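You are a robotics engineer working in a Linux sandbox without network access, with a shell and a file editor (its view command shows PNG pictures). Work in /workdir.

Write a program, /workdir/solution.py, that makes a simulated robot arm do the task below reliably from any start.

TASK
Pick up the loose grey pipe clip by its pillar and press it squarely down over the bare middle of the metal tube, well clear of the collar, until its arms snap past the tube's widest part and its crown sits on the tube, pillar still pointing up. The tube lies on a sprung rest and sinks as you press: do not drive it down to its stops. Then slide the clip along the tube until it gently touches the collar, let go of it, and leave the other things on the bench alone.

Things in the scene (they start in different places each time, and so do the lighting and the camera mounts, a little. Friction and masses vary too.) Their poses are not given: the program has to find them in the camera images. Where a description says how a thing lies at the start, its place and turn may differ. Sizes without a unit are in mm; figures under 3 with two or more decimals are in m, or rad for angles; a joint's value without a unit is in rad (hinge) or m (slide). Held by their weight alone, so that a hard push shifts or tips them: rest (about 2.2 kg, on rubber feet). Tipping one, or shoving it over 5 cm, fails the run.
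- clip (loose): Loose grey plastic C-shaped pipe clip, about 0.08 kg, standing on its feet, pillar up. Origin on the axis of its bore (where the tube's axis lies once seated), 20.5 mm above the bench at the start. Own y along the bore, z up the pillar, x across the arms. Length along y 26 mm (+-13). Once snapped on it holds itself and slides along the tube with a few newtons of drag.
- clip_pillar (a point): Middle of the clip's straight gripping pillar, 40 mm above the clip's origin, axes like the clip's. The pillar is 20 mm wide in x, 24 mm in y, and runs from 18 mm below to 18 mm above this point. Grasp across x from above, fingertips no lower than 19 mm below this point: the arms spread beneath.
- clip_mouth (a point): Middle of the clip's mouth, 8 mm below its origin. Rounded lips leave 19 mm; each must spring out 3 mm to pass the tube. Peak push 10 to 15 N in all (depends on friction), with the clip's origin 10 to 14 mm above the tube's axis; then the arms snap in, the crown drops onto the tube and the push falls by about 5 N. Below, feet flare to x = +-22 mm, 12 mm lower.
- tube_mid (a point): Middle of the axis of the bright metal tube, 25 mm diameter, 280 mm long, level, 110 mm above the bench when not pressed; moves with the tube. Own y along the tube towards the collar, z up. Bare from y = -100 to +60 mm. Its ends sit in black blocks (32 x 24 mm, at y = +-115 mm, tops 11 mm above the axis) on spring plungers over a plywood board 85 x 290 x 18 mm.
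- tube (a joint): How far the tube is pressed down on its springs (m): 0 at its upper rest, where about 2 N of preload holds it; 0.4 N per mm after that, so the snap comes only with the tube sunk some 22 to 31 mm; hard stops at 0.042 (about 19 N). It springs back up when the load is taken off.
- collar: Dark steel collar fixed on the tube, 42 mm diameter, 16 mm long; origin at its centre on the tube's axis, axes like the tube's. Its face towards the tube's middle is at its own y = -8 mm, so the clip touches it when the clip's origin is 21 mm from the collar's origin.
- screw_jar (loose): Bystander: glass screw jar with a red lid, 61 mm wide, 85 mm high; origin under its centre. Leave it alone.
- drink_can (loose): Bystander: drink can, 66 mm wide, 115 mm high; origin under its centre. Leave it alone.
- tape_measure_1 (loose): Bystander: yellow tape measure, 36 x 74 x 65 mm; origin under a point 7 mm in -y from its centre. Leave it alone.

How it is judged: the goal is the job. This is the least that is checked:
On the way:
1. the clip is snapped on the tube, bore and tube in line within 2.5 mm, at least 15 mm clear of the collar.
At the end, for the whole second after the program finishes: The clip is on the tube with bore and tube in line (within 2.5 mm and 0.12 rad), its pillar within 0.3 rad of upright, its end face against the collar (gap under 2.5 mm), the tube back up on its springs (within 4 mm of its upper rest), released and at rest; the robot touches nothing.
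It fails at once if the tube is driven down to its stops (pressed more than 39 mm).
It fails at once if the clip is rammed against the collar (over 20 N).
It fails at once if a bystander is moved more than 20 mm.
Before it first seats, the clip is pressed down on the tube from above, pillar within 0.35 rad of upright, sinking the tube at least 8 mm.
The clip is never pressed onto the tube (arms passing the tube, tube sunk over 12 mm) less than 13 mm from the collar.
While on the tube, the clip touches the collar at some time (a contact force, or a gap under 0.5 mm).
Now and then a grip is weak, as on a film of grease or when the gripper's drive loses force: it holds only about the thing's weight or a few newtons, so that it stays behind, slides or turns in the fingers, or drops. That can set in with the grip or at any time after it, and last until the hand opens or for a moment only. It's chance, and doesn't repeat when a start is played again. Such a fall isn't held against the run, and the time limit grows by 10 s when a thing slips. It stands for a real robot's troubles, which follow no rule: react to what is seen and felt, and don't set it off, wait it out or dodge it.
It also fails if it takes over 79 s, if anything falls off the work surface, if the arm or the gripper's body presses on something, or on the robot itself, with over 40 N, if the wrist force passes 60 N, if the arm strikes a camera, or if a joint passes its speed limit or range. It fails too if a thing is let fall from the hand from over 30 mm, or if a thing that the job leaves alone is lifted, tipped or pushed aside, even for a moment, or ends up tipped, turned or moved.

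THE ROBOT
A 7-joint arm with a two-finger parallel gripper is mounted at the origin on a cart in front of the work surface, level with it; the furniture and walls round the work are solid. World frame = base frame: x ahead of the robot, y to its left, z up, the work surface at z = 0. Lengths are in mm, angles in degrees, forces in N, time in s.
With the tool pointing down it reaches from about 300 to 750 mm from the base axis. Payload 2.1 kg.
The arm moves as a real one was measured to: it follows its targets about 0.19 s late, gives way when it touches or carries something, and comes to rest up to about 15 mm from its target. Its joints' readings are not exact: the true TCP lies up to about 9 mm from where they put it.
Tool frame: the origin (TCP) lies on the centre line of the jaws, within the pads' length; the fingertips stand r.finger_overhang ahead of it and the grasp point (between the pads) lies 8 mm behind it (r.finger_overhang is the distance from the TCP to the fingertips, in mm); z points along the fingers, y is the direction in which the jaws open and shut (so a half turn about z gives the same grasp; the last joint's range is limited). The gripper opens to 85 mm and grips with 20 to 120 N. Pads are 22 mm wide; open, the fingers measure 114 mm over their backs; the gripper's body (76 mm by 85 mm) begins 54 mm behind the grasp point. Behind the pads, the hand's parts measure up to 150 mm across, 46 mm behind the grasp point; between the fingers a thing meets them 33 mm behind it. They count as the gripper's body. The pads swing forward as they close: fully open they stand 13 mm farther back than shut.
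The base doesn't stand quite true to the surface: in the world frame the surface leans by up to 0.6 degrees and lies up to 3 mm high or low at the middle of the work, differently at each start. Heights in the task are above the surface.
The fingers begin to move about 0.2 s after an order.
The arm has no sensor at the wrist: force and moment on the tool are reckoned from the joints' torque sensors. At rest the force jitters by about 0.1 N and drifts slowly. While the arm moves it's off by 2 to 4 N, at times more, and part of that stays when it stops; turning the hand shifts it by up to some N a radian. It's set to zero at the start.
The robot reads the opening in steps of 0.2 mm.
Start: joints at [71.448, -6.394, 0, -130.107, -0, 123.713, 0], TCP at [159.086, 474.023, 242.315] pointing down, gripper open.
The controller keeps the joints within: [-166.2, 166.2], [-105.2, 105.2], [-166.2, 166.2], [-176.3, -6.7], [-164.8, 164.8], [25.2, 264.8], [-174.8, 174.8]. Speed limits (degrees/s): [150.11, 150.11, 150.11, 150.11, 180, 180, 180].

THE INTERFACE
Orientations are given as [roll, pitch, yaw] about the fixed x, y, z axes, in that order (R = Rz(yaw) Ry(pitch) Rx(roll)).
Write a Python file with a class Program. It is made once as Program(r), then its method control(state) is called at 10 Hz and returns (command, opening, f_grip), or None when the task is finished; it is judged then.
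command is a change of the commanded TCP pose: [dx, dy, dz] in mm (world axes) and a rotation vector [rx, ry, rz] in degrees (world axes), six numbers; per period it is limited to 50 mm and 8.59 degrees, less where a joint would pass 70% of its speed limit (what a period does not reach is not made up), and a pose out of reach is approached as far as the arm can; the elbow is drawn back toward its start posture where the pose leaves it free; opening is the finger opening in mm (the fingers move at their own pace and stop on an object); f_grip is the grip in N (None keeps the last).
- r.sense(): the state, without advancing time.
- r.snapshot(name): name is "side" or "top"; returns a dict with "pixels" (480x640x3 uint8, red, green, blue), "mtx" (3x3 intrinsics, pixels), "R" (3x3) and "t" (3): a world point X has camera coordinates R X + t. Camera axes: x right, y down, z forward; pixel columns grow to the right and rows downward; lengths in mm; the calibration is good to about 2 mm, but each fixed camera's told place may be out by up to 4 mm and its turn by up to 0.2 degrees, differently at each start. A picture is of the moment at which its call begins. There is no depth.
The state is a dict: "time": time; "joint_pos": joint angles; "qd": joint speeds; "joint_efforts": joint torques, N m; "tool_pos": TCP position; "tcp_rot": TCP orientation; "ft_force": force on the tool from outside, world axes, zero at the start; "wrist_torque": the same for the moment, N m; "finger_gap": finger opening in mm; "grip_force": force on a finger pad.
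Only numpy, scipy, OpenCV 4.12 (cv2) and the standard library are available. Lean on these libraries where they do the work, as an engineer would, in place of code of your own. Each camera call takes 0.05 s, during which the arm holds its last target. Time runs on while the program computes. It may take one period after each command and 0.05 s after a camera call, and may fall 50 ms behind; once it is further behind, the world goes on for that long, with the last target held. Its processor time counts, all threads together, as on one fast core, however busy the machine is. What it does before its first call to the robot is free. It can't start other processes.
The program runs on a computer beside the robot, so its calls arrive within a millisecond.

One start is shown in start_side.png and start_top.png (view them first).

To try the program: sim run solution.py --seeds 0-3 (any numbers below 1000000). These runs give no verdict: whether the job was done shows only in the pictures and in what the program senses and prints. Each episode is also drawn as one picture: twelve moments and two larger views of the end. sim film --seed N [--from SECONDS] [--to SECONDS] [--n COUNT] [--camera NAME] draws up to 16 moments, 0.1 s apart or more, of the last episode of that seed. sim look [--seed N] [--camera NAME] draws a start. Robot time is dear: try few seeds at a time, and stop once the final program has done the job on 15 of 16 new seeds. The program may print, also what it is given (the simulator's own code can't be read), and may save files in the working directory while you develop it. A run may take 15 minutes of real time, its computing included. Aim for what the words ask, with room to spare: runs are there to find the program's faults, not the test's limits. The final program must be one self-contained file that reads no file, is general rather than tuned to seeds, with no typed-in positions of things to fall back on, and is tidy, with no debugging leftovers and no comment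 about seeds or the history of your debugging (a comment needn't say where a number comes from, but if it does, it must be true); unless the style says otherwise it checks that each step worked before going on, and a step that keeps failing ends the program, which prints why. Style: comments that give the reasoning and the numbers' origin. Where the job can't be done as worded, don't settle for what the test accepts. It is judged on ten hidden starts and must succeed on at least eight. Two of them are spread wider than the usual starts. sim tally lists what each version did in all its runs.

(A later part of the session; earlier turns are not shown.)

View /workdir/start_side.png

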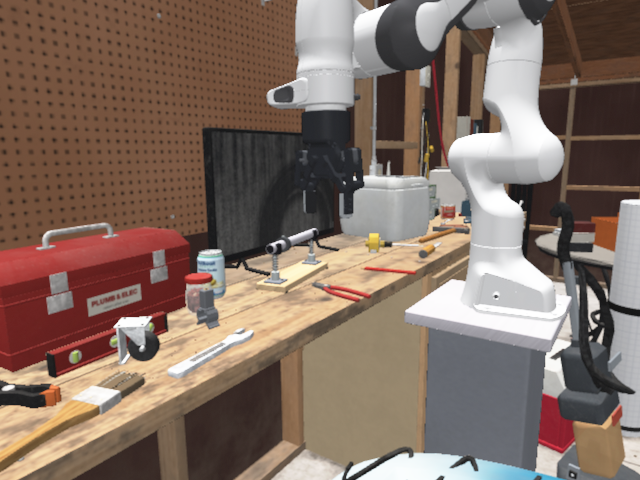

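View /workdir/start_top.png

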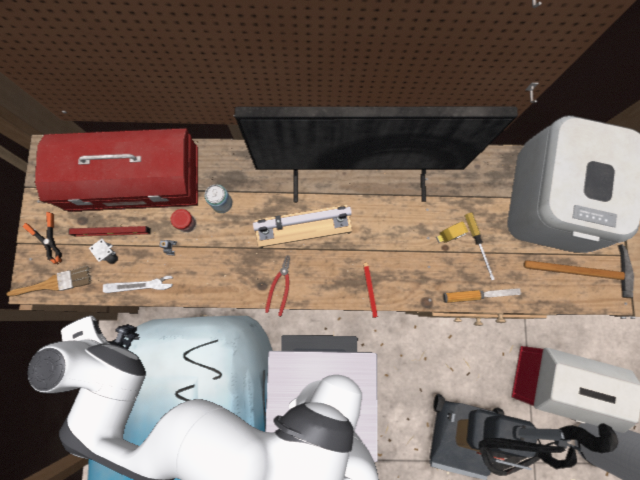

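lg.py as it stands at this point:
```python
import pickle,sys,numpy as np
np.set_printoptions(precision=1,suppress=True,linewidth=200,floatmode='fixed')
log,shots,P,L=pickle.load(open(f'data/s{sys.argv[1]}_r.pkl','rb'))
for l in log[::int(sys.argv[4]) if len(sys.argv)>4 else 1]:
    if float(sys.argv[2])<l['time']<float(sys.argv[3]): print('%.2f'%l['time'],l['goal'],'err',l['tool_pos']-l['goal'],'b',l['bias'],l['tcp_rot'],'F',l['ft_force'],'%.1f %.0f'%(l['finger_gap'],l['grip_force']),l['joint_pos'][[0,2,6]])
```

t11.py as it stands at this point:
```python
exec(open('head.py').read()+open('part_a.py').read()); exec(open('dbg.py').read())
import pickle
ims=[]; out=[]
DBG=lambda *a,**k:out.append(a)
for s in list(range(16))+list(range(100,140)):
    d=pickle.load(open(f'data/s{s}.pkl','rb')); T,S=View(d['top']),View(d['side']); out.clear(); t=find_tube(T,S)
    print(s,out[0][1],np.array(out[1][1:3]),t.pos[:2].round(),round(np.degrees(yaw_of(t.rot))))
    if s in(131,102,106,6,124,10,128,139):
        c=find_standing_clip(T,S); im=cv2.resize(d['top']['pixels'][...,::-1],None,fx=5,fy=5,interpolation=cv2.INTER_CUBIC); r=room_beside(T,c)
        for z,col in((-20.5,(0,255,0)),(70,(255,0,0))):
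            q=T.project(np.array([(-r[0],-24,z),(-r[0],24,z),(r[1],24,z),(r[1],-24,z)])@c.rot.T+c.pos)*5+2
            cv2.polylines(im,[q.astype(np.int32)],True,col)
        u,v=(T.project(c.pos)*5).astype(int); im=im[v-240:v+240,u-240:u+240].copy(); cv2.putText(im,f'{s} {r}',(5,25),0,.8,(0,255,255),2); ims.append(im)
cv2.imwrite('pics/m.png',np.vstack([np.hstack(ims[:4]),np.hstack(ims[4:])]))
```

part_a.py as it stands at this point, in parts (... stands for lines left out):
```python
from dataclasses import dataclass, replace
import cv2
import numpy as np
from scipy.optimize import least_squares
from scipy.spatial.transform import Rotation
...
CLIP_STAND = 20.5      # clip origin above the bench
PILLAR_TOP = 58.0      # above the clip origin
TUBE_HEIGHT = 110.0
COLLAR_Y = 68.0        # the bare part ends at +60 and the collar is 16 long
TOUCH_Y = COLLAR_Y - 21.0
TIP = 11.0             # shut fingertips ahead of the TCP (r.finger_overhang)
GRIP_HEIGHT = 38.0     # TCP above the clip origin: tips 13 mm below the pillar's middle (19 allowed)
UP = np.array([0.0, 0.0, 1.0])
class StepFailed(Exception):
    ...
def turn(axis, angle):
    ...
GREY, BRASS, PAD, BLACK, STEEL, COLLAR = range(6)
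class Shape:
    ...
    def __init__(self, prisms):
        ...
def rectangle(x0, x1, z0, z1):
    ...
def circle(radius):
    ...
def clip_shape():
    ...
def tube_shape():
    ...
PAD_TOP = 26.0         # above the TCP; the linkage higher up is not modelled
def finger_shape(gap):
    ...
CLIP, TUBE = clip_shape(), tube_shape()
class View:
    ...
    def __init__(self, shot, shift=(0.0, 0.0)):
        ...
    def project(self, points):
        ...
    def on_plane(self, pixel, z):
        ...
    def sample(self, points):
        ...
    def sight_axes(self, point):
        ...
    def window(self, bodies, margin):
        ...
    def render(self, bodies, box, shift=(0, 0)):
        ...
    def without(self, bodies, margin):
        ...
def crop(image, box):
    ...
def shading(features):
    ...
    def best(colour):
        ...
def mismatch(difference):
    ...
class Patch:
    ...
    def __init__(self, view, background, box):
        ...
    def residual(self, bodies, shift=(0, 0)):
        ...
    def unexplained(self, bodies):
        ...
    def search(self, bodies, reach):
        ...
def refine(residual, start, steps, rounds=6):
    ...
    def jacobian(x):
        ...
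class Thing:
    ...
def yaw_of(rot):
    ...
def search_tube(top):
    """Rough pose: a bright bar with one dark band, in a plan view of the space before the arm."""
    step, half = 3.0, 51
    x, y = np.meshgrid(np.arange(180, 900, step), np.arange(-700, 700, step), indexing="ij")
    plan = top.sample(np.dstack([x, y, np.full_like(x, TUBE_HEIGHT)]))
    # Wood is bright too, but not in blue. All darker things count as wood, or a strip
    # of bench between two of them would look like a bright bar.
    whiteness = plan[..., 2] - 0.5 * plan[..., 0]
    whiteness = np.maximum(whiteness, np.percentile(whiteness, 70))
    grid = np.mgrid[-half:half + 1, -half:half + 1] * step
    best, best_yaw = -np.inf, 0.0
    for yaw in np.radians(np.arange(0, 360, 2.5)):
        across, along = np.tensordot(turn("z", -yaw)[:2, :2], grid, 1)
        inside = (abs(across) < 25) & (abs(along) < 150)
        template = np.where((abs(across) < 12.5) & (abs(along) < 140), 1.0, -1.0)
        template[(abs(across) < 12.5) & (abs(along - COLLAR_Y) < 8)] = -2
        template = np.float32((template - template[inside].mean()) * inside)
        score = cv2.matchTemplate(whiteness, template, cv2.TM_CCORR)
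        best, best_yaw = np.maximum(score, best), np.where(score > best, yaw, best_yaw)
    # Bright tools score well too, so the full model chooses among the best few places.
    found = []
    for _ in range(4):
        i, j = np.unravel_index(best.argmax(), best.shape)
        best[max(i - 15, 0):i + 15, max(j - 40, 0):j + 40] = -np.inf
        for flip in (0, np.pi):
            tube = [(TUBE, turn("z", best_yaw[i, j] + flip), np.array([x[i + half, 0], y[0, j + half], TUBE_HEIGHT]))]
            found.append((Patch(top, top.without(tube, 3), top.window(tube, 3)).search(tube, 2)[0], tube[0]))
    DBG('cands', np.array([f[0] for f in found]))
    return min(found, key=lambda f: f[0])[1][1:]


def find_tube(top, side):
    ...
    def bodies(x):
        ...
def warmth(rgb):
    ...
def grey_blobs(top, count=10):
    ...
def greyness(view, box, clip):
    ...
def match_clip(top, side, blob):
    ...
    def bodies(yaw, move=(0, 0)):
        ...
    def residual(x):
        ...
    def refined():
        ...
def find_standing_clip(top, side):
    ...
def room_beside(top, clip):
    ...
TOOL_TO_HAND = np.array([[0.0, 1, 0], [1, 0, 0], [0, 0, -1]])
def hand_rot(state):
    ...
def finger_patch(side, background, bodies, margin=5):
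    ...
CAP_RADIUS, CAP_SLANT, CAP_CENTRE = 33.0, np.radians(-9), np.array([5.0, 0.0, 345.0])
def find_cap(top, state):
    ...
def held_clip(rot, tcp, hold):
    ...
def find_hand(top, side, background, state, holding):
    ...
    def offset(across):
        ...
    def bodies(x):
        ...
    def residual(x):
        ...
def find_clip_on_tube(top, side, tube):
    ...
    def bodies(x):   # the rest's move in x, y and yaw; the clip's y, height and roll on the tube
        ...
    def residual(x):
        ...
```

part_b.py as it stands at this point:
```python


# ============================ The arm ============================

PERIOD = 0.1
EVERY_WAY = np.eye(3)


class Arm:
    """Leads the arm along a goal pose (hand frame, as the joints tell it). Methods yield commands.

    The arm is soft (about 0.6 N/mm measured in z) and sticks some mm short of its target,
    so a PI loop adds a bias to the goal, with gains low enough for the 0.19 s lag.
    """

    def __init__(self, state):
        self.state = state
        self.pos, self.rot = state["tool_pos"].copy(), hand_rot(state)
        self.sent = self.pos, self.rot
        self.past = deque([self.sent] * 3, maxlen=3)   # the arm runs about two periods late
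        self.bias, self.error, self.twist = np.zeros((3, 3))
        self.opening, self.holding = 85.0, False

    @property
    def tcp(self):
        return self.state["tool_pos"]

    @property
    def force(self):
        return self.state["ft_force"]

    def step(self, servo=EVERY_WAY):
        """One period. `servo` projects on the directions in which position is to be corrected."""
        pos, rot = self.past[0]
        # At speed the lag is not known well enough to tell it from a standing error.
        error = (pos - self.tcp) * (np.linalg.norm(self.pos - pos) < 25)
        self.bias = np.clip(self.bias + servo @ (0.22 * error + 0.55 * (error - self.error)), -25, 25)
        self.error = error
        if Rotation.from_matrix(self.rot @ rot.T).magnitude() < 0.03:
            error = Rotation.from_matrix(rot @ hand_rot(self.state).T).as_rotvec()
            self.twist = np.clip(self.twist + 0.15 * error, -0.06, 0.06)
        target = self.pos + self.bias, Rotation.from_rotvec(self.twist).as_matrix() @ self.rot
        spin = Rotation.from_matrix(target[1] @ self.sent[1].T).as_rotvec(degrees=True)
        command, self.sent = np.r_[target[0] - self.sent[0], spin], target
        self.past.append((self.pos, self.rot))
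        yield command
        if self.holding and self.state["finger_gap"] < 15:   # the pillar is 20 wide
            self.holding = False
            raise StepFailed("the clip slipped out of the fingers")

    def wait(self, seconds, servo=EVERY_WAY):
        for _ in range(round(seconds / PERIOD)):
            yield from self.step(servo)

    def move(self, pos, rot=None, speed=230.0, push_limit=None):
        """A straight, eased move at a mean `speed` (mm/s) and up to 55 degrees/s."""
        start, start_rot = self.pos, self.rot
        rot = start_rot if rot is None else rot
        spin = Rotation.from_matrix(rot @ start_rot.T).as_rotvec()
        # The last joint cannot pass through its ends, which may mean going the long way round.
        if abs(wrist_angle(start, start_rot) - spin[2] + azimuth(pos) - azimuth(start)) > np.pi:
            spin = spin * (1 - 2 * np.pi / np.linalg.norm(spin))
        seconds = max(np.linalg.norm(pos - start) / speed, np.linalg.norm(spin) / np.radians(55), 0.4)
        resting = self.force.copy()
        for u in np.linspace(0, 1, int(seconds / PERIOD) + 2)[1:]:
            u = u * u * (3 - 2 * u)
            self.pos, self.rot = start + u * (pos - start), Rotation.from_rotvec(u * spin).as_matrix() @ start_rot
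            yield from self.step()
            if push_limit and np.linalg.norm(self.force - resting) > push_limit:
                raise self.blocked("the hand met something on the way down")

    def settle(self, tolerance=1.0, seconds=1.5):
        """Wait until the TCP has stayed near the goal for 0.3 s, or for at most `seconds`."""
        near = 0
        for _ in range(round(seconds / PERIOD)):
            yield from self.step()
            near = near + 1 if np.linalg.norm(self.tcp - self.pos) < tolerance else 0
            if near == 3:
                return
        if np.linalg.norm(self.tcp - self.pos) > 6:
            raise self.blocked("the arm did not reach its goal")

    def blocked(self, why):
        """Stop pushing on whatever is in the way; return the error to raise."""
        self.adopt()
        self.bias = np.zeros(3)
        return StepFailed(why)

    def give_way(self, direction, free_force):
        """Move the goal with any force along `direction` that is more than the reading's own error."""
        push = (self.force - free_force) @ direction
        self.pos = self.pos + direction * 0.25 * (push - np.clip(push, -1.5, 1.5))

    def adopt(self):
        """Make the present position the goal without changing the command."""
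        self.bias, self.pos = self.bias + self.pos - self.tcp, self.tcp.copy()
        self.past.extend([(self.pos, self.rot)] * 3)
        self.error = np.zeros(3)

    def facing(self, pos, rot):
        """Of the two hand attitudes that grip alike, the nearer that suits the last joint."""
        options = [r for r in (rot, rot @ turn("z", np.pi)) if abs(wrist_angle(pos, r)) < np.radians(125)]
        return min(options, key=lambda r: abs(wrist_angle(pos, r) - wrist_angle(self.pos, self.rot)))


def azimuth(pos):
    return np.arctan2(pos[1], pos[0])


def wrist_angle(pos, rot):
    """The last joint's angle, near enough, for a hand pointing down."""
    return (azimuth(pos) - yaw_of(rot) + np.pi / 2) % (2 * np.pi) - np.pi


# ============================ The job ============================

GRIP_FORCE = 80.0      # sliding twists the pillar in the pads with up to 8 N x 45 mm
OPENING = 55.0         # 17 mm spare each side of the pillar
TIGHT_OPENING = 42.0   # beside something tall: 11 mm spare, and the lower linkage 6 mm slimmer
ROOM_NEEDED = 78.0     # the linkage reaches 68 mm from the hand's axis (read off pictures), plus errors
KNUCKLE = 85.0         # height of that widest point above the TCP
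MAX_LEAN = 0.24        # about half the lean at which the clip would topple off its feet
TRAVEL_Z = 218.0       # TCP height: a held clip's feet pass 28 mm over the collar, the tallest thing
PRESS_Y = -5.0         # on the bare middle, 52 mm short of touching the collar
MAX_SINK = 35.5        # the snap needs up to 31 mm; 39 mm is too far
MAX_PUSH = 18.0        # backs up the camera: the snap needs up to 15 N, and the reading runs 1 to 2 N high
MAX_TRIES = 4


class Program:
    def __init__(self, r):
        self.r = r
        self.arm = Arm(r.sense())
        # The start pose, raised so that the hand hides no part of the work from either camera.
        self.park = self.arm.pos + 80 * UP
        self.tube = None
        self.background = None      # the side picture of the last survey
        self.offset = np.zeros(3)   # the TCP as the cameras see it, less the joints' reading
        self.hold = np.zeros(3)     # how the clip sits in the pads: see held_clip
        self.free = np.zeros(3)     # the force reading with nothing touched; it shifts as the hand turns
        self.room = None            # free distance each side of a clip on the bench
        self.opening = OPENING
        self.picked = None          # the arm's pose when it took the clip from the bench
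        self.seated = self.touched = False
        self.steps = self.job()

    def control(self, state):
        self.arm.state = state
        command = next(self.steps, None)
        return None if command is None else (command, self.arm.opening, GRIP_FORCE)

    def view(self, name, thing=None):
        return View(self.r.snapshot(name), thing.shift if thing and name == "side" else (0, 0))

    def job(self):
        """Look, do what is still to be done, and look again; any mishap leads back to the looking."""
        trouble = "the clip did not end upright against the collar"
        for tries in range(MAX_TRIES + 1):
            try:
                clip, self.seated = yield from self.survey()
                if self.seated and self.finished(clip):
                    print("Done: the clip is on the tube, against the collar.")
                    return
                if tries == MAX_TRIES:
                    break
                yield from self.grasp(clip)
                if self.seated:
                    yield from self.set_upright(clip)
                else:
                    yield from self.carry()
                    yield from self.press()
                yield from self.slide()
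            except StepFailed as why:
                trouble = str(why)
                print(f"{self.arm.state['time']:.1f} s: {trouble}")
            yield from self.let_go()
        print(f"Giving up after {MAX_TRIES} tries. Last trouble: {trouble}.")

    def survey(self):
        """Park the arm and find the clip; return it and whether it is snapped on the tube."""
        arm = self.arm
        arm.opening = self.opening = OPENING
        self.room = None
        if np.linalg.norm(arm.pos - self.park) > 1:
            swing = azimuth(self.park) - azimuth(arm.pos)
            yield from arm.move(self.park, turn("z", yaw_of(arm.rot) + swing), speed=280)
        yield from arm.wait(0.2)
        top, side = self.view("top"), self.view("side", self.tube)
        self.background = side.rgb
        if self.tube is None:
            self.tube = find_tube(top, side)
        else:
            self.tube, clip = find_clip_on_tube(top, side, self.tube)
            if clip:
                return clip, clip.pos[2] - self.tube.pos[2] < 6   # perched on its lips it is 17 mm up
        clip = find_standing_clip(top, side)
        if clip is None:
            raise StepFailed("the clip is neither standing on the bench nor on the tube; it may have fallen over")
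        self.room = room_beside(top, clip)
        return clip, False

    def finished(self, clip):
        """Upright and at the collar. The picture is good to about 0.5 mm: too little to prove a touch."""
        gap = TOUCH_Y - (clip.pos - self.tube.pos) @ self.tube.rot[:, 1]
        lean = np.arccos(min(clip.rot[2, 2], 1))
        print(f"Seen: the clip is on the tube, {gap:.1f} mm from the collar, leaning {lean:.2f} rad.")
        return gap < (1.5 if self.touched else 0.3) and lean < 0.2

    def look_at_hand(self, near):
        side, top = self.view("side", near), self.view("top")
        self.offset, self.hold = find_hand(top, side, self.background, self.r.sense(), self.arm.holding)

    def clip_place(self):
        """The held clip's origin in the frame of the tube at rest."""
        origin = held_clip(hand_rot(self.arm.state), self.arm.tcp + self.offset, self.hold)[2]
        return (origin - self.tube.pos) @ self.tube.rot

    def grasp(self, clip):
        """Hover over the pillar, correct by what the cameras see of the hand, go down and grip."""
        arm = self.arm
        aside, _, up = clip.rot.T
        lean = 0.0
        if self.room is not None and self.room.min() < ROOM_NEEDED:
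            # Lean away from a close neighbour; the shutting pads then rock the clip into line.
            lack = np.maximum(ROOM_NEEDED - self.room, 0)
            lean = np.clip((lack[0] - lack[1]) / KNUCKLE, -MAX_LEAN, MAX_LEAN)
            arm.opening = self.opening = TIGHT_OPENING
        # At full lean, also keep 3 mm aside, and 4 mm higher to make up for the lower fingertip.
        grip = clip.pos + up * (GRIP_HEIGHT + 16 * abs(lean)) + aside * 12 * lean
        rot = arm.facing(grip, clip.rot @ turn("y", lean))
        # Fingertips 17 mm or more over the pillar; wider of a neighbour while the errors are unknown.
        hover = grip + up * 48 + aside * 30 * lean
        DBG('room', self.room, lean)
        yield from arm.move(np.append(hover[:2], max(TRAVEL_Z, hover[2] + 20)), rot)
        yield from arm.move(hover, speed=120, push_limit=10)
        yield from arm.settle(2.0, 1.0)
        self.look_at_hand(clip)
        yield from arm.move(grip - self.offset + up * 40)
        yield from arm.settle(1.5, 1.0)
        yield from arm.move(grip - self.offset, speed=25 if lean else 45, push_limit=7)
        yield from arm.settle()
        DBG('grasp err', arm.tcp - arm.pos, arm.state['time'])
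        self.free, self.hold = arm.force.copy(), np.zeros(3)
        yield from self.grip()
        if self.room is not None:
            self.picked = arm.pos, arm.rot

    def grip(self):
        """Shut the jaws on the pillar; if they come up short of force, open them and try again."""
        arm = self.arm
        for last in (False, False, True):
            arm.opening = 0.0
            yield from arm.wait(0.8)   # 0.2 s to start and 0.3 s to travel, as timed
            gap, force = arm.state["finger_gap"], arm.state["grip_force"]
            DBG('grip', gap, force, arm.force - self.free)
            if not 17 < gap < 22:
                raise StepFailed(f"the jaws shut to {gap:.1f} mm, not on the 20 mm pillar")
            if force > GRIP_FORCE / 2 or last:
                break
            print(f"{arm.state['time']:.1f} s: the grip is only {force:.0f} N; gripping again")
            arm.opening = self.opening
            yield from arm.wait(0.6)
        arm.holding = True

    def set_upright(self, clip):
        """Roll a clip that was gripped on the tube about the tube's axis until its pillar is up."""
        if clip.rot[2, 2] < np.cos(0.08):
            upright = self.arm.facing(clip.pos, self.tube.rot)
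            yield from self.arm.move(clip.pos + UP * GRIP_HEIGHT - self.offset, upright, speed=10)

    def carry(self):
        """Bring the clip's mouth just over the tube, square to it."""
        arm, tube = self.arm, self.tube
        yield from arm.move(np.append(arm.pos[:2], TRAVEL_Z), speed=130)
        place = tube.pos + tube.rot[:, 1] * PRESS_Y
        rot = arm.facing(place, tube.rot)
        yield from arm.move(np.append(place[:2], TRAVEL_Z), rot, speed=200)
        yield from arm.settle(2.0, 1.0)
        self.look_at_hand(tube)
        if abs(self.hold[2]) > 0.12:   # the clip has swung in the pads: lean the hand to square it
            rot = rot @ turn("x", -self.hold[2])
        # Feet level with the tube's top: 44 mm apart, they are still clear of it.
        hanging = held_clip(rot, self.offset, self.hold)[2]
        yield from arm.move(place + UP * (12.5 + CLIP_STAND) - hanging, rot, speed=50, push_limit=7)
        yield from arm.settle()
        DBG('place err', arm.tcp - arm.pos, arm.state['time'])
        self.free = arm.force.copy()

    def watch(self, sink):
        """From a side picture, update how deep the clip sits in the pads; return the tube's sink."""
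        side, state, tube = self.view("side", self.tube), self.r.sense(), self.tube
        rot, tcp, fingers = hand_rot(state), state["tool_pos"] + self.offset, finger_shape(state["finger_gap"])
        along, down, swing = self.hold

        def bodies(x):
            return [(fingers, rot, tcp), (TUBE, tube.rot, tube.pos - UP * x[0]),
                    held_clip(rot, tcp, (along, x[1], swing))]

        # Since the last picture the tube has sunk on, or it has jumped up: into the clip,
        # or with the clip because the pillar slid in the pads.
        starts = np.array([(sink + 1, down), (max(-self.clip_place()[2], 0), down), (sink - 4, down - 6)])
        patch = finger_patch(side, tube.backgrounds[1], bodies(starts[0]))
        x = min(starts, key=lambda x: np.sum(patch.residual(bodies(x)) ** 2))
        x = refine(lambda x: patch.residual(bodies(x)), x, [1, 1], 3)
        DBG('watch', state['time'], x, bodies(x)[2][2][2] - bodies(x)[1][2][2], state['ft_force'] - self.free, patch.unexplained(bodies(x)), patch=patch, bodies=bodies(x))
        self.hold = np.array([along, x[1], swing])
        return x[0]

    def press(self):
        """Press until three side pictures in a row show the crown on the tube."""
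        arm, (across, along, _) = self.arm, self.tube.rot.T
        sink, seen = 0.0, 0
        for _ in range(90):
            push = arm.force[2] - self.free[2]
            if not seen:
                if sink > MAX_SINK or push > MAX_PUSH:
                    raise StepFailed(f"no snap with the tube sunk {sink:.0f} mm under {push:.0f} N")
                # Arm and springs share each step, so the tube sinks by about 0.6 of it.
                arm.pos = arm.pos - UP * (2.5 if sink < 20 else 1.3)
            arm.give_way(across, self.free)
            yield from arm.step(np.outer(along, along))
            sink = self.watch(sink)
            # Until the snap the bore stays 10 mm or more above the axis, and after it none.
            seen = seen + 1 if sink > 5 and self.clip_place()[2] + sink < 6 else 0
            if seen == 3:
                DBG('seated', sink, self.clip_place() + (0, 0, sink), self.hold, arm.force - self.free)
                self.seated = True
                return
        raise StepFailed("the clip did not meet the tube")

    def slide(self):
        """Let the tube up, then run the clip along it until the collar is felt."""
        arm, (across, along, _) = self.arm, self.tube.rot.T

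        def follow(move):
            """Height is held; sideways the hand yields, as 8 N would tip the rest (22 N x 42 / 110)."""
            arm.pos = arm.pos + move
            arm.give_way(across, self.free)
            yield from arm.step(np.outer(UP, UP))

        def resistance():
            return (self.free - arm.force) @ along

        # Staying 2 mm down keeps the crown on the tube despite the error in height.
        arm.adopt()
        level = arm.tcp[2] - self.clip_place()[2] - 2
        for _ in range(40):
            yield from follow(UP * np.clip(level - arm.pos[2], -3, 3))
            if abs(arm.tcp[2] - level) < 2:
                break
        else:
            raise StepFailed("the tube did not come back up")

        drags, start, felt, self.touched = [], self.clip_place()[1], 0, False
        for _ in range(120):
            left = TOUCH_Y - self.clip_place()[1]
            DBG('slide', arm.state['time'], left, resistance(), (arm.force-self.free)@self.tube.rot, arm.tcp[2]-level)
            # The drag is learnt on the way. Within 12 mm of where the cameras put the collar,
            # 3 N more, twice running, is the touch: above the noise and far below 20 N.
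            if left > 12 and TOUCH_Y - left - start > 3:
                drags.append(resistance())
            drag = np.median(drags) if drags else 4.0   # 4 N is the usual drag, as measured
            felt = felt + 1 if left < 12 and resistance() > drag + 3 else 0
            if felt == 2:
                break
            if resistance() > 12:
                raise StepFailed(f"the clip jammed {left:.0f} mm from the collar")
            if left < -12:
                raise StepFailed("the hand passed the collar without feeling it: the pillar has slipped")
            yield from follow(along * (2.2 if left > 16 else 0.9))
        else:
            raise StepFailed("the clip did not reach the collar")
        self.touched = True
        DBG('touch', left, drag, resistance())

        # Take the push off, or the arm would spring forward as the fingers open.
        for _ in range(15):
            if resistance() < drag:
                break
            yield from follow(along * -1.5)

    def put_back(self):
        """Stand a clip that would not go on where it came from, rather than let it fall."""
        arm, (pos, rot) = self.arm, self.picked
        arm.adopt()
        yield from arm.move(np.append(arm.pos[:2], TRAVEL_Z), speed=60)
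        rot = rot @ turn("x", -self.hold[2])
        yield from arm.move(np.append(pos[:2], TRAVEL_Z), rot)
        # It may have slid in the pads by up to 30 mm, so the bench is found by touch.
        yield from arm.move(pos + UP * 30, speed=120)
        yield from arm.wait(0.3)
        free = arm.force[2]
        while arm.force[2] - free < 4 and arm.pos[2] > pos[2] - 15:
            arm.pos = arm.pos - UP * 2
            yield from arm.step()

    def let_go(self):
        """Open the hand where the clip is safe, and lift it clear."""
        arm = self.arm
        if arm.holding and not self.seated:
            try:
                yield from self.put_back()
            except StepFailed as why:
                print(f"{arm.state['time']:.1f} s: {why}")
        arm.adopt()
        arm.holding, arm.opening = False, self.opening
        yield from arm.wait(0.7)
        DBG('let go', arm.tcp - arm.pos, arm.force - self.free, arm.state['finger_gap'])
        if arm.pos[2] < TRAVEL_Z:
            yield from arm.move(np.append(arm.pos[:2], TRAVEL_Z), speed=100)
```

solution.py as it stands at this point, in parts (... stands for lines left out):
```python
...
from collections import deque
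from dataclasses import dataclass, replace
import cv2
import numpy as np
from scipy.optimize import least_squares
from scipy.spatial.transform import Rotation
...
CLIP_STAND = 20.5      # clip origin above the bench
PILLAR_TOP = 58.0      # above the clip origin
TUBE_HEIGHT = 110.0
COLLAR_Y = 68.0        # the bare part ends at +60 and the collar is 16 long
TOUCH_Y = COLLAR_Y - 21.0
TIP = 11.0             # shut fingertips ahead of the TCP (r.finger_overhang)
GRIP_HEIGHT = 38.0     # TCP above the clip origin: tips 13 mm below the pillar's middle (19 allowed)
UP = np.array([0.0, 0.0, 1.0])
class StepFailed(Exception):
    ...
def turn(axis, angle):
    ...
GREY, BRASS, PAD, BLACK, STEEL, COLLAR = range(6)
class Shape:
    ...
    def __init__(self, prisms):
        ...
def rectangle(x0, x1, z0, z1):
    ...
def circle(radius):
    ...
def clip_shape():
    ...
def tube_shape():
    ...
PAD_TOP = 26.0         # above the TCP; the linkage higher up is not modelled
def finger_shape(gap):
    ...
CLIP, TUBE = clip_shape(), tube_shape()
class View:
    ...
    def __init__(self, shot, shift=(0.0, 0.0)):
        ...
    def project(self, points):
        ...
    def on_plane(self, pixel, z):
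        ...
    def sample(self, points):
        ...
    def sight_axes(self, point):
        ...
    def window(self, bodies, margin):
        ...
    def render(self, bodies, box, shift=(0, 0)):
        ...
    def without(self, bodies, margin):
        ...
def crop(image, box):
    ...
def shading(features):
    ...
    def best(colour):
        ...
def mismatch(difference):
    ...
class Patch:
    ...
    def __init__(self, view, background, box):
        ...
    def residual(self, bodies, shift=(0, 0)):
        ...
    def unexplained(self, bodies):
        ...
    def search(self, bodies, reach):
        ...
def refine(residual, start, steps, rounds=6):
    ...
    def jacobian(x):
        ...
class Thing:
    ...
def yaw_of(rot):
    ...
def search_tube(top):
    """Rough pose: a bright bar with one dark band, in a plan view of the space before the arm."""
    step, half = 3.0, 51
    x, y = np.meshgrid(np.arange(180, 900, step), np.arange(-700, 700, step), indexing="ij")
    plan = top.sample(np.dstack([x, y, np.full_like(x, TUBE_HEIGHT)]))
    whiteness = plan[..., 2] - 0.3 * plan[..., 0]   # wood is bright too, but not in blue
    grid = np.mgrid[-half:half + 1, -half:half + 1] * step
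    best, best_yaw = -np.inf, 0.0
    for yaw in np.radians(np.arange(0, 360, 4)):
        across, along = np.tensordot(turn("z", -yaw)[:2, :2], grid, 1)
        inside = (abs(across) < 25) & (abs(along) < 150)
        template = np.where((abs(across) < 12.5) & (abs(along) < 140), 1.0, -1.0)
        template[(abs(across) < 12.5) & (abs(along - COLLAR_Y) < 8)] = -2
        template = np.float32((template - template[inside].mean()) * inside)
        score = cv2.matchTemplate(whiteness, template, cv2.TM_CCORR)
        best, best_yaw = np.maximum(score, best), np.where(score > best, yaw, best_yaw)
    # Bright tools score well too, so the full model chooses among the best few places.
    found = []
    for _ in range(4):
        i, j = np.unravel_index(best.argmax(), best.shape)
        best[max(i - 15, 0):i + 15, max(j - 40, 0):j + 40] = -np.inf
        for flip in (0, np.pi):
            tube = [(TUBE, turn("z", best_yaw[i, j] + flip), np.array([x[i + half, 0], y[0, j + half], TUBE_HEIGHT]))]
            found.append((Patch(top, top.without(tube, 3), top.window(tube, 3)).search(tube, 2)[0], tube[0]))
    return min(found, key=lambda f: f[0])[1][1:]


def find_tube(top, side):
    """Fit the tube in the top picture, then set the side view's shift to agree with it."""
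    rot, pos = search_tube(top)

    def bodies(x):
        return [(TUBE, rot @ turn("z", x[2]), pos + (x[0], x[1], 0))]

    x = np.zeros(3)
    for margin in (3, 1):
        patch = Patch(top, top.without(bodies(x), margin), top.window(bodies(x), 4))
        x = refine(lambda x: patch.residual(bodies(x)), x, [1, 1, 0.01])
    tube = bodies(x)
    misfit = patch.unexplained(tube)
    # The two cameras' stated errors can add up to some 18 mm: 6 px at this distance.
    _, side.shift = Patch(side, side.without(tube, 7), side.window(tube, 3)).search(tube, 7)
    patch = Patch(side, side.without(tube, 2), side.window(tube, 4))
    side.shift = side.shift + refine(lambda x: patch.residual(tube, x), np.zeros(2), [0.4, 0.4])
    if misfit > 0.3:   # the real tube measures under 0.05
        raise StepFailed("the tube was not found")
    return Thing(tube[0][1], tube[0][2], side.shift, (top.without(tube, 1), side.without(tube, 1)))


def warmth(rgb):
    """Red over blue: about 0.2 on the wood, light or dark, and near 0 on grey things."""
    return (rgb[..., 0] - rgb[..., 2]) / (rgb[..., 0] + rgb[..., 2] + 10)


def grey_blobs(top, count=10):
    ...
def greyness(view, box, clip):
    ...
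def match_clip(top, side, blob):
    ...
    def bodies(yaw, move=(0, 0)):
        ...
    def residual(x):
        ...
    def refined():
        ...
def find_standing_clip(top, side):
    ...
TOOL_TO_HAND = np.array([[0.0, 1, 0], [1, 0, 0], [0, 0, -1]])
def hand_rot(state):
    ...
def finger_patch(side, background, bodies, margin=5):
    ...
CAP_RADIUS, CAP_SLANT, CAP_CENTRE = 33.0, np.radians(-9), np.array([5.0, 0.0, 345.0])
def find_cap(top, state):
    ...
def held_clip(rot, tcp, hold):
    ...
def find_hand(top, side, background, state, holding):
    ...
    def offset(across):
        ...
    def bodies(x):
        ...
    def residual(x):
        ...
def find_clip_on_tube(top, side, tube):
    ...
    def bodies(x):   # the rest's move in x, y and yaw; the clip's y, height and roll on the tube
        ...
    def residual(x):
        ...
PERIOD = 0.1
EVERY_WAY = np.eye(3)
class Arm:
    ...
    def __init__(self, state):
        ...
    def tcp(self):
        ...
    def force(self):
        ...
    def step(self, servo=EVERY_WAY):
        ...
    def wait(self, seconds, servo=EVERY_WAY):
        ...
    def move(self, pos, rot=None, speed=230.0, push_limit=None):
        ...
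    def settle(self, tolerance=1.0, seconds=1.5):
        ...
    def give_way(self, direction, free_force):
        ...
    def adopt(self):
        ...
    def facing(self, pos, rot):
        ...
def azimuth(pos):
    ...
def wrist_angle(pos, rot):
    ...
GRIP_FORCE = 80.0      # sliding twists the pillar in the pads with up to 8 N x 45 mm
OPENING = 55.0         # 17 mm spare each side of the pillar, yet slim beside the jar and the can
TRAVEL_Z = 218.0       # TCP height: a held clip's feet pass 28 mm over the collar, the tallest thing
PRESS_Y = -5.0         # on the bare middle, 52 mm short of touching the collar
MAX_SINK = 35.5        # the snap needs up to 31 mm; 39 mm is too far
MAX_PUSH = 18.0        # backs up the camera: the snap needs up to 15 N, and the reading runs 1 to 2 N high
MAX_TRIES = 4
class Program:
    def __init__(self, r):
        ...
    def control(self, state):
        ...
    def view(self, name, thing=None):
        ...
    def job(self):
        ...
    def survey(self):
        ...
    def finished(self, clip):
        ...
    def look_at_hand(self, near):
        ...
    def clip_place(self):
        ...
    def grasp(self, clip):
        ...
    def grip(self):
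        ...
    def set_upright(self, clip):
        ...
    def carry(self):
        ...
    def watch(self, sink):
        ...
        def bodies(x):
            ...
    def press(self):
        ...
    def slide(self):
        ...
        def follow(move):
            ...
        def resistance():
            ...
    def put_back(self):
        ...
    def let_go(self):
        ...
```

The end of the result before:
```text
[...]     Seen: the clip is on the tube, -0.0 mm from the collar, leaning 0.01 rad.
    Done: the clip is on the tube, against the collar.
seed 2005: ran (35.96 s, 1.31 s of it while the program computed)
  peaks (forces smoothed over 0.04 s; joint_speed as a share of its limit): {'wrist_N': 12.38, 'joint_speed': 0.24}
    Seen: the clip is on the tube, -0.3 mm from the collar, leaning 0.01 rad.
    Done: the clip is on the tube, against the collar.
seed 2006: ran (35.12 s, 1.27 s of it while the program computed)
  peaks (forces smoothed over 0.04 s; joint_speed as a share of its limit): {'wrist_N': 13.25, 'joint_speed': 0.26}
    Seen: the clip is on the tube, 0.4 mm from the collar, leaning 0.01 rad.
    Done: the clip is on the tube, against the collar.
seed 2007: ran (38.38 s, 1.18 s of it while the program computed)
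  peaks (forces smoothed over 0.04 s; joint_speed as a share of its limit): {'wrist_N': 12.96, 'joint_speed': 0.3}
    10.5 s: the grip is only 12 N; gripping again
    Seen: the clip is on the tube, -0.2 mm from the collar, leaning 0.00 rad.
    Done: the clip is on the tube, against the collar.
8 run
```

```bash
cd /workdir; python3 lg.py 102 3.5 11.6 3 | cut -c1-32,33-60,105-; OMP_NUM_THREADS=1 python3 t11.py | awk '{print}' | sort -t'[' -k2 -n | tail -4
```

```text
3.56 [529.9 257.6 225.6] err [-39.5   7.7   8.5] b [-0.7 -2.2] 42.0 0 [ 41.2 -13.2  64.9]
3.86 [557.5 241.5 218.5] err [-23.9  -0.4   3.5] b [-0.7 -2.-0.1] 42.0 0 [ 37.7 -13.7  74.7]
4.16 [559.6 240.3 206.8] err [-2.9 -3.3 10.8] b [8.7 6.9 2.742.0 0 [ 36.3 -13.6  78.7]
4.46 [559.6 240.3 163.9] err [ 3.0  2.4 32.3] b [5.4 4.0 2.642.0 0 [ 35.1 -12.2  79.2]
4.76 [559.6 240.3 121.1] err [ 2.0  1.3 26.9] b [5.4 4.0 2.60 0 [ 33.3 -10.2  78.8]
5.06 [559.6 240.3 109.9] err [1.7 1.0 2.4] b [3.7 2.7 3.1] [0 0 [31.4 -8.2 77.5]
5.36 [559.6 240.3 109.9] err [ 2.7  0.6 -1.1] b [2.1 2.8 4.20 0 [30.1 -7.0 77.0]
5.66 [559.6 240.3 109.9] err [ 2.6  1.9 -1.3] b [-0.0  1.4  42.0 0 [29.2 -6.0 76.8]
5.96 [559.6 240.3 109.9] err [ 1.9  1.2 -2.3] b [-1.1  0.3  42.0 0 [28.5 -5.3 76.7]
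6.36 [562.8 237.6 103.5] err [-2.0  3.4  5.2] b [-1.7 -0.3  0] 42.0 0 [27.8 -4.7 76.6]
6.66 [564.5 236.1 100.0] err [-3.8 -0.2  6.1] b [ 0.7 -0.1  2] 42.0 0 [26.9 -4.2 76.0]
6.96 [564.5 236.1 100.0] err [-3.3 -1.1  1.3] b [3.4 1.3 0.40 0 [26.3 -3.7 75.9]
7.26 [564.5 236.1 100.0] err [-3.1 -0.8 -0.4] b [6.0 1.7 2.70 0 [26.1 -3.4 75.9]
7.56 [564.5 236.1 100.0] err [-0.6 -0.8  1.5] b [5.9 2.1 1.20 0 [25.7 -3.2 75.9]
7.86 [564.5 236.1  96.3] err [-1.4 -0.6  3.1] b [6.5 2.6 0.90 0 [25.5 -2.9 76.1]
8.16 [564.5 236.1  87.3] err [-1.2 -0.6  7.0] b [7.8 2.9 1.10 0 [25.2 -2.6 76.5]
8.46 [564.5 236.1  76.3] err [-0.5 -0.5  7.5] b [7.8 3.3 0.542.0 0 [24.8 -2.2 76.8]
8.76 [564.5 236.1  66.2] err [-0.4 -0.2  5.9] b [8.1 3.4 1.40 0 [24.5 -1.8 76.9]
9.06 [564.5 236.1  60.4] err [ 0.1 -0.3  3.7] b [8.0 3.5 0.90 0 [24.1 -1.4 76.9]
9.36 [564.5 236.1  60.0] err [ 0.1 -0.1 -0.1] b [7.8 3.6 0.70 0 [23.8 -1.1 77.0]
9.66 [564.5 236.1  60.0] err [ 0.5  0.2 -0.0] b [7.5 3.4 1.00 0 [23.6 -0.8 77.1]
9.96 [564.5 236.1  60.0] err [1.6 0.0 1.2] b [6.7 3.4 0.4] [8 [23.3 -0.7 77.2]
10.26 [564.5 236.1  60.0] err [1.5 0.1 1.2] b [ 5.4  3.3 -0..8 78 [23.2 -0.5 77.3]
10.56 [564.5 236.1  81.3] err [  1.7   0.3 -20.0] b [ 4.4  3 -0.4] 18.8 78 [23.0 -0.4 77.5]
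10.86 [564.5 236.1 129.9] err [  7.1   4.1 -47.9] b [ 5.2  3 -1.9] 18.8 78 [23.0 -0.3 77.9]
11.16 [564.5 236.1 182.3] err [  9.2   6.6 -43.0] b [ 5.2  3 -1.0] 18.8 78 [22.9 -0.3 78.5]
11.46 [564.5 236.1 215.3] err [  7.2   6.6 -25.3] b [ 5.2  3 -0.7] 18.8 78 [22.8 -0.3 79.2]
106 [0.24 0.42 0.47 0.5  0.94 0.92 0.85 0.81] [0.03 0.04] [ 518. -205.] -1
11 [0.24 0.38 0.85 0.9  0.55 0.57 0.79 0.71] [0.03 0.06] [486. -70.] -16
129 [0.26 0.38 0.47 0.49 0.78 0.76 0.87 0.78] [0.03 0.11] [ 555. -106.] 14
126 [0.43 0.59 0.53 0.55 0.79 0.9  0.8  0.79] [0.03 0.07] [ 522. -130.] 0
```

```bash
cd /workdir; python3 lg.py 102 4.4 11.6 2 | sed 's/ .* F / /' | cut -c1-26 | paste - - - -; python3 - <<'E'
s=open('part_a.py').read()
s=s.replace("Patch(top, top.without(tube, 3), top.window(tube, 3)).search(tube, 2)[0], tube[0]))","*Patch(top, top.without(tube, 4), top.window(tube, 3)).search(tube, 4), tube[0]))")
s=s.replace("    return min(found, key=lambda f: f[0])[1][1:]\n","    _, shift, (_, rot, pos) = min(found, key=lambda f: f[0])\n    return rot, top.on_plane(top.project(pos) + shift, TUBE_HEIGHT)\n")
open('part_a.py','w').write(s)
s=open('part_b.py').read()
s=s.replace("        yield from arm.move(np.append(arm.pos[:2], TRAVEL_Z), speed=130)\n","        # Slowly: a fast lift was measured to stray 11 mm outward, where a neighbour may stand.\n        yield from arm.move(np.append(arm.pos[:2], TRAVEL_Z), speed=55)\n")
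open('part_b.py','w').write(s)
E
OMP_NUM_THREADS=1 python3 t11.py > o.txt; sort -t'[' -k2 -n o.txt | tail -4; python3 -c "
import re,numpy as np
R=[[float(v) for v in re.findall(r'-?\d+\.?\d*',l)] for l in open('o.txt')];R=np.array(R)
print('worst tube',R[:,1].max(),'best other',R[:,3:9].min(),'min flip margin',(R[:,2]-R[:,1]).min(),'misfit',R[:,9].max())"
```

```text
4.46 [ 0.7 -0.8  1.1] 42.0	4.66 [ 1.5 -0.1  0.1] 42.0	4.86 [2.0 0.8 0.3] 42.0 0 	5.06 [ 0.9  0.7 -0.6] 42.0
5.26 [ 1.0  0.8 -0.1] 42.0	5.46 [0.8 0.7 0.1] 42.0 0 	5.66 [0.7 0.2 0.9] 42.0 0 	5.86 [0.7 0.7 1.2] 42.0 0 
6.16 [ 1.1  0.8 -0.2] 42.0	6.36 [ 1.2  0.5 -0.0] 42.0	6.56 [0.5 0.1 0.8] 42.0 0 	6.76 [0.0 0.1 0.2] 42.0 0 
6.96 [1.0 0.2 0.4] 42.0 0 	7.16 [0.8 1.0 0.8] 42.0 0 	7.36 [1.2 1.2 1.1] 42.0 0 	7.56 [0.9 0.3 0.7] 42.0 0 
7.76 [ 0.9 -0.0  0.5] 42.0	7.96 [1.1 0.3 0.5] 42.0 0 	8.16 [0.7 0.8 0.4] 42.0 0 	8.36 [1.9 0.2 1.3] 42.0 0 
8.56 [0.6 0.5 0.3] 42.0 0 	8.76 [0.5 0.9 1.2] 42.0 0 	8.96 [-0.3  0.2  1.9] 42.0	9.16 [1.6 0.7 0.3] 42.0 0 
9.36 [1.3 0.2 0.6] 42.0 0 	9.56 [1.0 0.3 0.2] 42.0 0 	9.76 [1.2 0.6 0.5] 28.8 0 	9.96 [0.5 1.6 0.7] 18.8 78
10.16 [0.5 1.5 0.7] 18.8 7	10.36 [0.4 1.4 1.0] 18.8 7	10.56 [ 0.2  1.2 -0.4] 18.	10.76 [ 1.2  0.9 -2.4] 18.
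10.96 [ 1.4  1.1 -1.9] 18.	11.16 [ 1.6 -0.0 -1.0] 18.	11.36 [-0.0 -0.4 -1.5] 18.	11.56 [ 0.2  0.7 -1.7] 18.
4 [0.24 0.39 0.51 0.55 0.86 0.91 1.   0.98] [0.03 0.25] [538. -79.] -11
11 [0.26 0.4  0.9  0.91 0.57 0.58 0.75 0.67] [0.03 0.06] [486. -70.] -16
129 [0.28 0.39 0.48 0.51 0.73 0.79 0.81 0.71] [0.03 0.11] [ 555. -106.] 14
126 [0.43 0.6  0.55 0.57 0.8  0.89 0.79 0.76] [0.03 0.07] [ 522. -130.] 0
worst tube 0.43 best other 0.48 min flip margin 0.09 misfit 0.05
```

```bash
cd /workdir; python3 lg.py 102 9.7 10 | sed 's/ .* F / /' | cut -c1-36; python3 - <<'E'
s=open('part_a.py').read()
s=s.replace("    _, shift, (_, rot, pos) = min(found, key=lambda f: f[0])\n    return rot, top.on_plane(top.project(pos) + shift, TUBE_HEIGHT)\n","    return [(rot, top.on_plane(top.project(pos) + shift, TUBE_HEIGHT))\n            for _, shift, (_, rot, pos) in sorted(found, key=lambda f: f[0])]\n")
s=s.replace('"""Rough pose: a bright bar','"""Rough poses, best first: a bright bar').replace("so the full model chooses among the best few places","so the full model ranks the best few places")
a=s.index("def find_tube"); b=s.index("def warmth")
s=s[:a]+'''def fit_tube(top, rot, pos):
    """Refine a rough pose; return the tube as a list of one body, and the share left unexplained."""
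    def bodies(x):
        return [(TUBE, rot @ turn("z", x[2]), pos + (x[0], x[1], 0))]

    x = np.zeros(3)
    for margin in (3, 1):
        patch = Patch(top, top.without(bodies(x), margin), top.window(bodies(x), 4))
        x = refine(lambda x: patch.residual(bodies(x)), x, [1, 1, 0.01])
    return bodies(x), patch.unexplained(bodies(x))


def find_tube(top, side):
    """Fit the tube in the top picture, then set the side view's shift to agree with it."""
    for rot, pos in search_tube(top):
        tube, misfit = fit_tube(top, rot, pos)
        if misfit < 0.1:   # measured: 0.05 at most for the tube, 0.12 or more for look-alikes
            break
    else:
        raise StepFailed("the tube was not found")
    # The two cameras' stated errors can add up to some 18 mm: 6 px at this distance.
    _, side.shift = Patch(side, side.without(tube, 7), side.window(tube, 3)).search(tube, 7)
    patch = Patch(side, side.without(tube, 2), side.window(tube, 4))
    side.shift = side.shift + refine(lambda x: patch.residual(tube, x), np.zeros(2), [0.4, 0.4])
    DBG('tube', misfit, patch.unexplained(tube), side.shift, patch=patch, bodies=tube)
    return Thing(tube[0][1], tube[0][2], side.shift, (top.without(tube, 1), side.without(tube, 1)))


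'''+s[b:]
open('part_a.py','w').write(s)
t=''.join(open(f).read() for f in('head.py','part_a.py','part_b.py'))
open('solution.py','w').write(''.join(l for l in t.splitlines(True) if not l.lstrip().startswith('DBG(')))
E
awk 'length>120{print "long", NR}' solution.py; grep -n -i -e dbg -e seed solution.py
OMP_NUM_THREADS=1 python3 t11.py > o2.txt; diff <(awk -F']' '{print $3,$4}' o.txt) <(awk -F']' '{print $3,$4}' o2.txt); wc -l o2.txt
sim run solution.py --seeds 3000-3007 | grep -v -e printed
```

```text
9.76 [1.2 0.6 0.5] 28.8 0 [23.5 -0.8
9.86 [-4.3 -1.9  6.4] 18.8 79 [23.4 
9.96 [0.5 1.6 0.7] 18.8 78 [23.3 -0.
56 o2.txt
seed 3000: ran (37.35 s, 1.3 s of it while the program computed)
  peaks (forces smoothed over 0.04 s; joint_speed as a share of its limit): {'wrist_N': 11.82, 'joint_speed': 0.47}
    Seen: the clip is on the tube, 0.1 mm from the collar, leaning 0.01 rad.
    Done: the clip is on the tube, against the collar.
seed 3001: ran (36.78 s, 1.18 s of it while the program computed)
  peaks (forces smoothed over 0.04 s; joint_speed as a share of its limit): {'wrist_N': 12.79, 'joint_speed': 0.24}
    Seen: the clip is on the tube, -0.6 mm from the collar, leaning 0.01 rad.
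    Done: the clip is on the tube, against the collar.
seed 3002: ran (37.43 s, 1.43 s of it while the program computed)
  peaks (forces smoothed over 0.04 s; joint_speed as a share of its limit): {'wrist_N': 13.62, 'joint_speed': 0.3}
    Seen: the clip is on the tube, -0.3 mm from the collar, leaning 0.00 rad.
    Done: the clip is on the tube, against the collar.
seed 3003: ran (35.61 s, 1.26 s of it while the program computed)
  peaks (forces smoothed over 0.04 s; joint_speed as a share of its limit): {'wrist_N': 12.67, 'joint_speed': 0.33}
    Seen: the clip is on the tube, -0.8 mm from the collar, leaning 0.01 rad.
    Done: the clip is on the tube, against the collar.
seed 3004: ran (35.57 s, 1.52 s of it while the program computed)
  peaks (forces smoothed over 0.04 s; joint_speed as a share of its limit): {'wrist_N': 12.74, 'joint_speed': 0.29}
    Seen: the clip is on the tube, 0.1 mm from the collar, leaning 0.00 rad.
    Done: the clip is on the tube, against the collar.
seed 3005: ran (36.64 s, 1.34 s of it while the program computed)
  peaks (forces smoothed over 0.04 s; joint_speed as a share of its limit): {'wrist_N': 11.56, 'joint_speed': 0.28}
    8.7 s: the grip is only 20 N; gripping again
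    Seen: the clip is on the tube, -0.4 mm from the collar, leaning 0.00 rad.
    Done: the clip is on the tube, against the collar.
seed 3006: ran (36.72 s, 1.22 s of it while the program computed)
  peaks (forces smoothed over 0.04 s; joint_speed as a share of its limit): {'wrist_N': 12.39, 'joint_speed': 0.29}
    Seen: the clip is on the tube, 0.0 mm from the collar, leaning 0.00 rad.
    Done: the clip is on the tube, against the collar.
seed 3007: ran (35.34 s, 1.34 s of it while the program computed)
  peaks (forces smoothed over 0.04 s; joint_speed as a share of its limit): {'wrist_N': 12.14, 'joint_speed': 0.37}
    Seen: the clip is on the tube, 0.0 mm from the collar, leaning 0.00 rad.
    Done: the clip is on the tube, against the collar.
seed 3000 drawn, picture: /workdir/pics/film_113_3000.png
seed 3001 drawn, picture: /workdir/pics/film_113_3001.png
seed 3002 drawn, picture: /workdir/pics/film_113_3002.png
seed 3003 drawn, picture: /workdir/pics/film_113_3003.png
seed 3004 drawn, picture: /workdir/pics/film_113_3004.png
seed 3005 drawn, picture: /workdir/pics/film_113_3005.png
seed 3006 drawn, picture: /workdir/pics/film_113_3006.png
seed 3007 drawn, picture: /workdir/pics/film_113_3007.png
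8 run
```

```bash
cd /workdir; sim run solution.py --seeds 3008-3015 | grep -v -e printed; sim tally | tail -3
```

View /workdir/pics/film_113_3003.png

```text
seed 3008: ran (35.48 s, 0.92 s of it while the program computed)
  peaks (forces smoothed over 0.04 s; joint_speed as a share of its limit): {'wrist_N': 11.53, 'joint_speed': 0.24}
    Seen: the clip is on the tube, -0.0 mm from the collar, leaning 0.00 rad.
    Done: the clip is on the tube, against the collar.
seed 3009: ran (38.72 s, 2.42 s of it while the program computed)
  peaks (forces smoothed over 0.04 s; joint_speed as a share of its limit): {'wrist_N': 13.06, 'joint_speed': 0.49}
    Seen: the clip is on the tube, -0.2 mm from the collar, leaning 0.01 rad.
    Done: the clip is on the tube, against the collar.
seed 3010: ran (37.93 s, 1.13 s of it while the program computed)
  peaks (forces smoothed over 0.04 s; joint_speed as a share of its limit): {'wrist_N': 13.45, 'joint_speed': 0.31}
    Seen: the clip is on the tube, -0.8 mm from the collar, leaning 0.02 rad.
    Done: the clip is on the tube, against the collar.
seed 3011: ran (37.37 s, 1.22 s of it while the program computed)
  peaks (forces smoothed over 0.04 s; joint_speed as a share of its limit): {'wrist_N': 11.63, 'joint_speed': 0.33}
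    Seen: the clip is on the tube, -0.5 mm from the collar, leaning 0.01 rad.
    Done: the clip is on the tube, against the collar.
seed 3012: ran (36.53 s, 1.63 s of it while the program computed)
  peaks (forces smoothed over 0.04 s; joint_speed as a share of its limit): {'wrist_N': 13.57, 'joint_speed': 0.47}
    Seen: the clip is on the tube, -0.7 mm from the collar, leaning 0.01 rad.
    Done: the clip is on the tube, against the collar.
seed 3013: ran (36.91 s, 2.46 s of it while the program computed)
  peaks (forces smoothed over 0.04 s; joint_speed as a share of its limit): {'wrist_N': 12.44, 'joint_speed': 0.32}
    Seen: the clip is on the tube, -0.5 mm from the collar, leaning 0.02 rad.
    Done: the clip is on the tube, against the collar.
seed 3014: ran (35.48 s, 1.28 s of it while the program computed)
  peaks (forces smoothed over 0.04 s; joint_speed as a share of its limit): {'wrist_N': 10.85, 'joint_speed': 0.47}
    Seen: the clip is on the tube, -0.1 mm from the collar, leaning 0.00 rad.
    Done: the clip is on the tube, against the collar.
seed 3015: ran (39.22 s, 1.12 s of it while the program computed)
  peaks (forces smoothed over 0.04 s; joint_speed as a share of its limit): {'wrist_N': 13.64, 'joint_speed': 0.36}
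    8.4 s: the grip is only 14 N; gripping again
    Seen: the clip is on the tube, -0.0 mm from the collar, leaning 0.01 rad.
    Done: the clip is on the tube, against the collar.
seed 3008 drawn, picture: /workdir/pics/film_121_3008.png
seed 3009 drawn, picture: /workdir/pics/film_121_3009.png
seed 3010 drawn, picture: /workdir/pics/film_121_3010.png
seed 3011 drawn, picture: /workdir/pics/film_121_3011.png
seed 3012 drawn, picture: /workdir/pics/film_121_3012.png
seed 3013 drawn, picture: /workdir/pics/film_121_3013.png
seed 3014 drawn, picture: /workdir/pics/film_121_3014.png
seed 3015 drawn, picture: /workdir/pics/film_121_3015.png
8 run
version 16, dev.py: 5 runs, on seeds 102,128,131,139,1004; peak wrist force 14 N, highest fall 0 mm, largest shift of a thing to be left alone 0 mm
version 17, solution.py: 8 runs, on seeds 2000-2007; peak wrist force 13 N, highest fall 0 mm, largest shift of a thing to be left alone 0 mm
version 18, solution.py as it stands: 16 runs, on seeds 3000-3015; peak wrist force 14 N, highest fall 0 mm, largest shift of a thing to be left alone 0 mm
```

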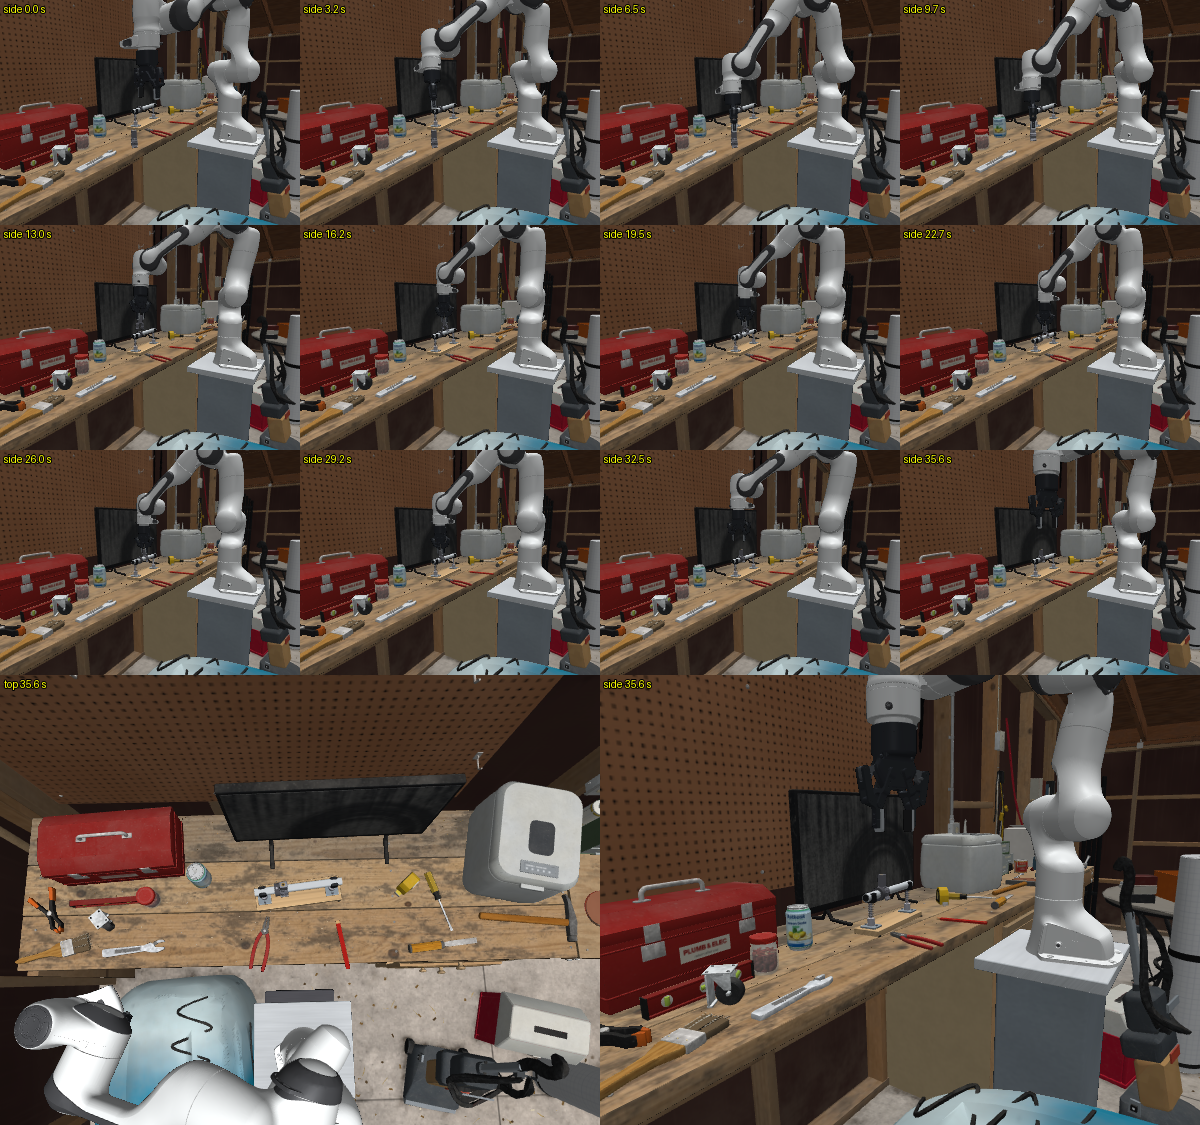

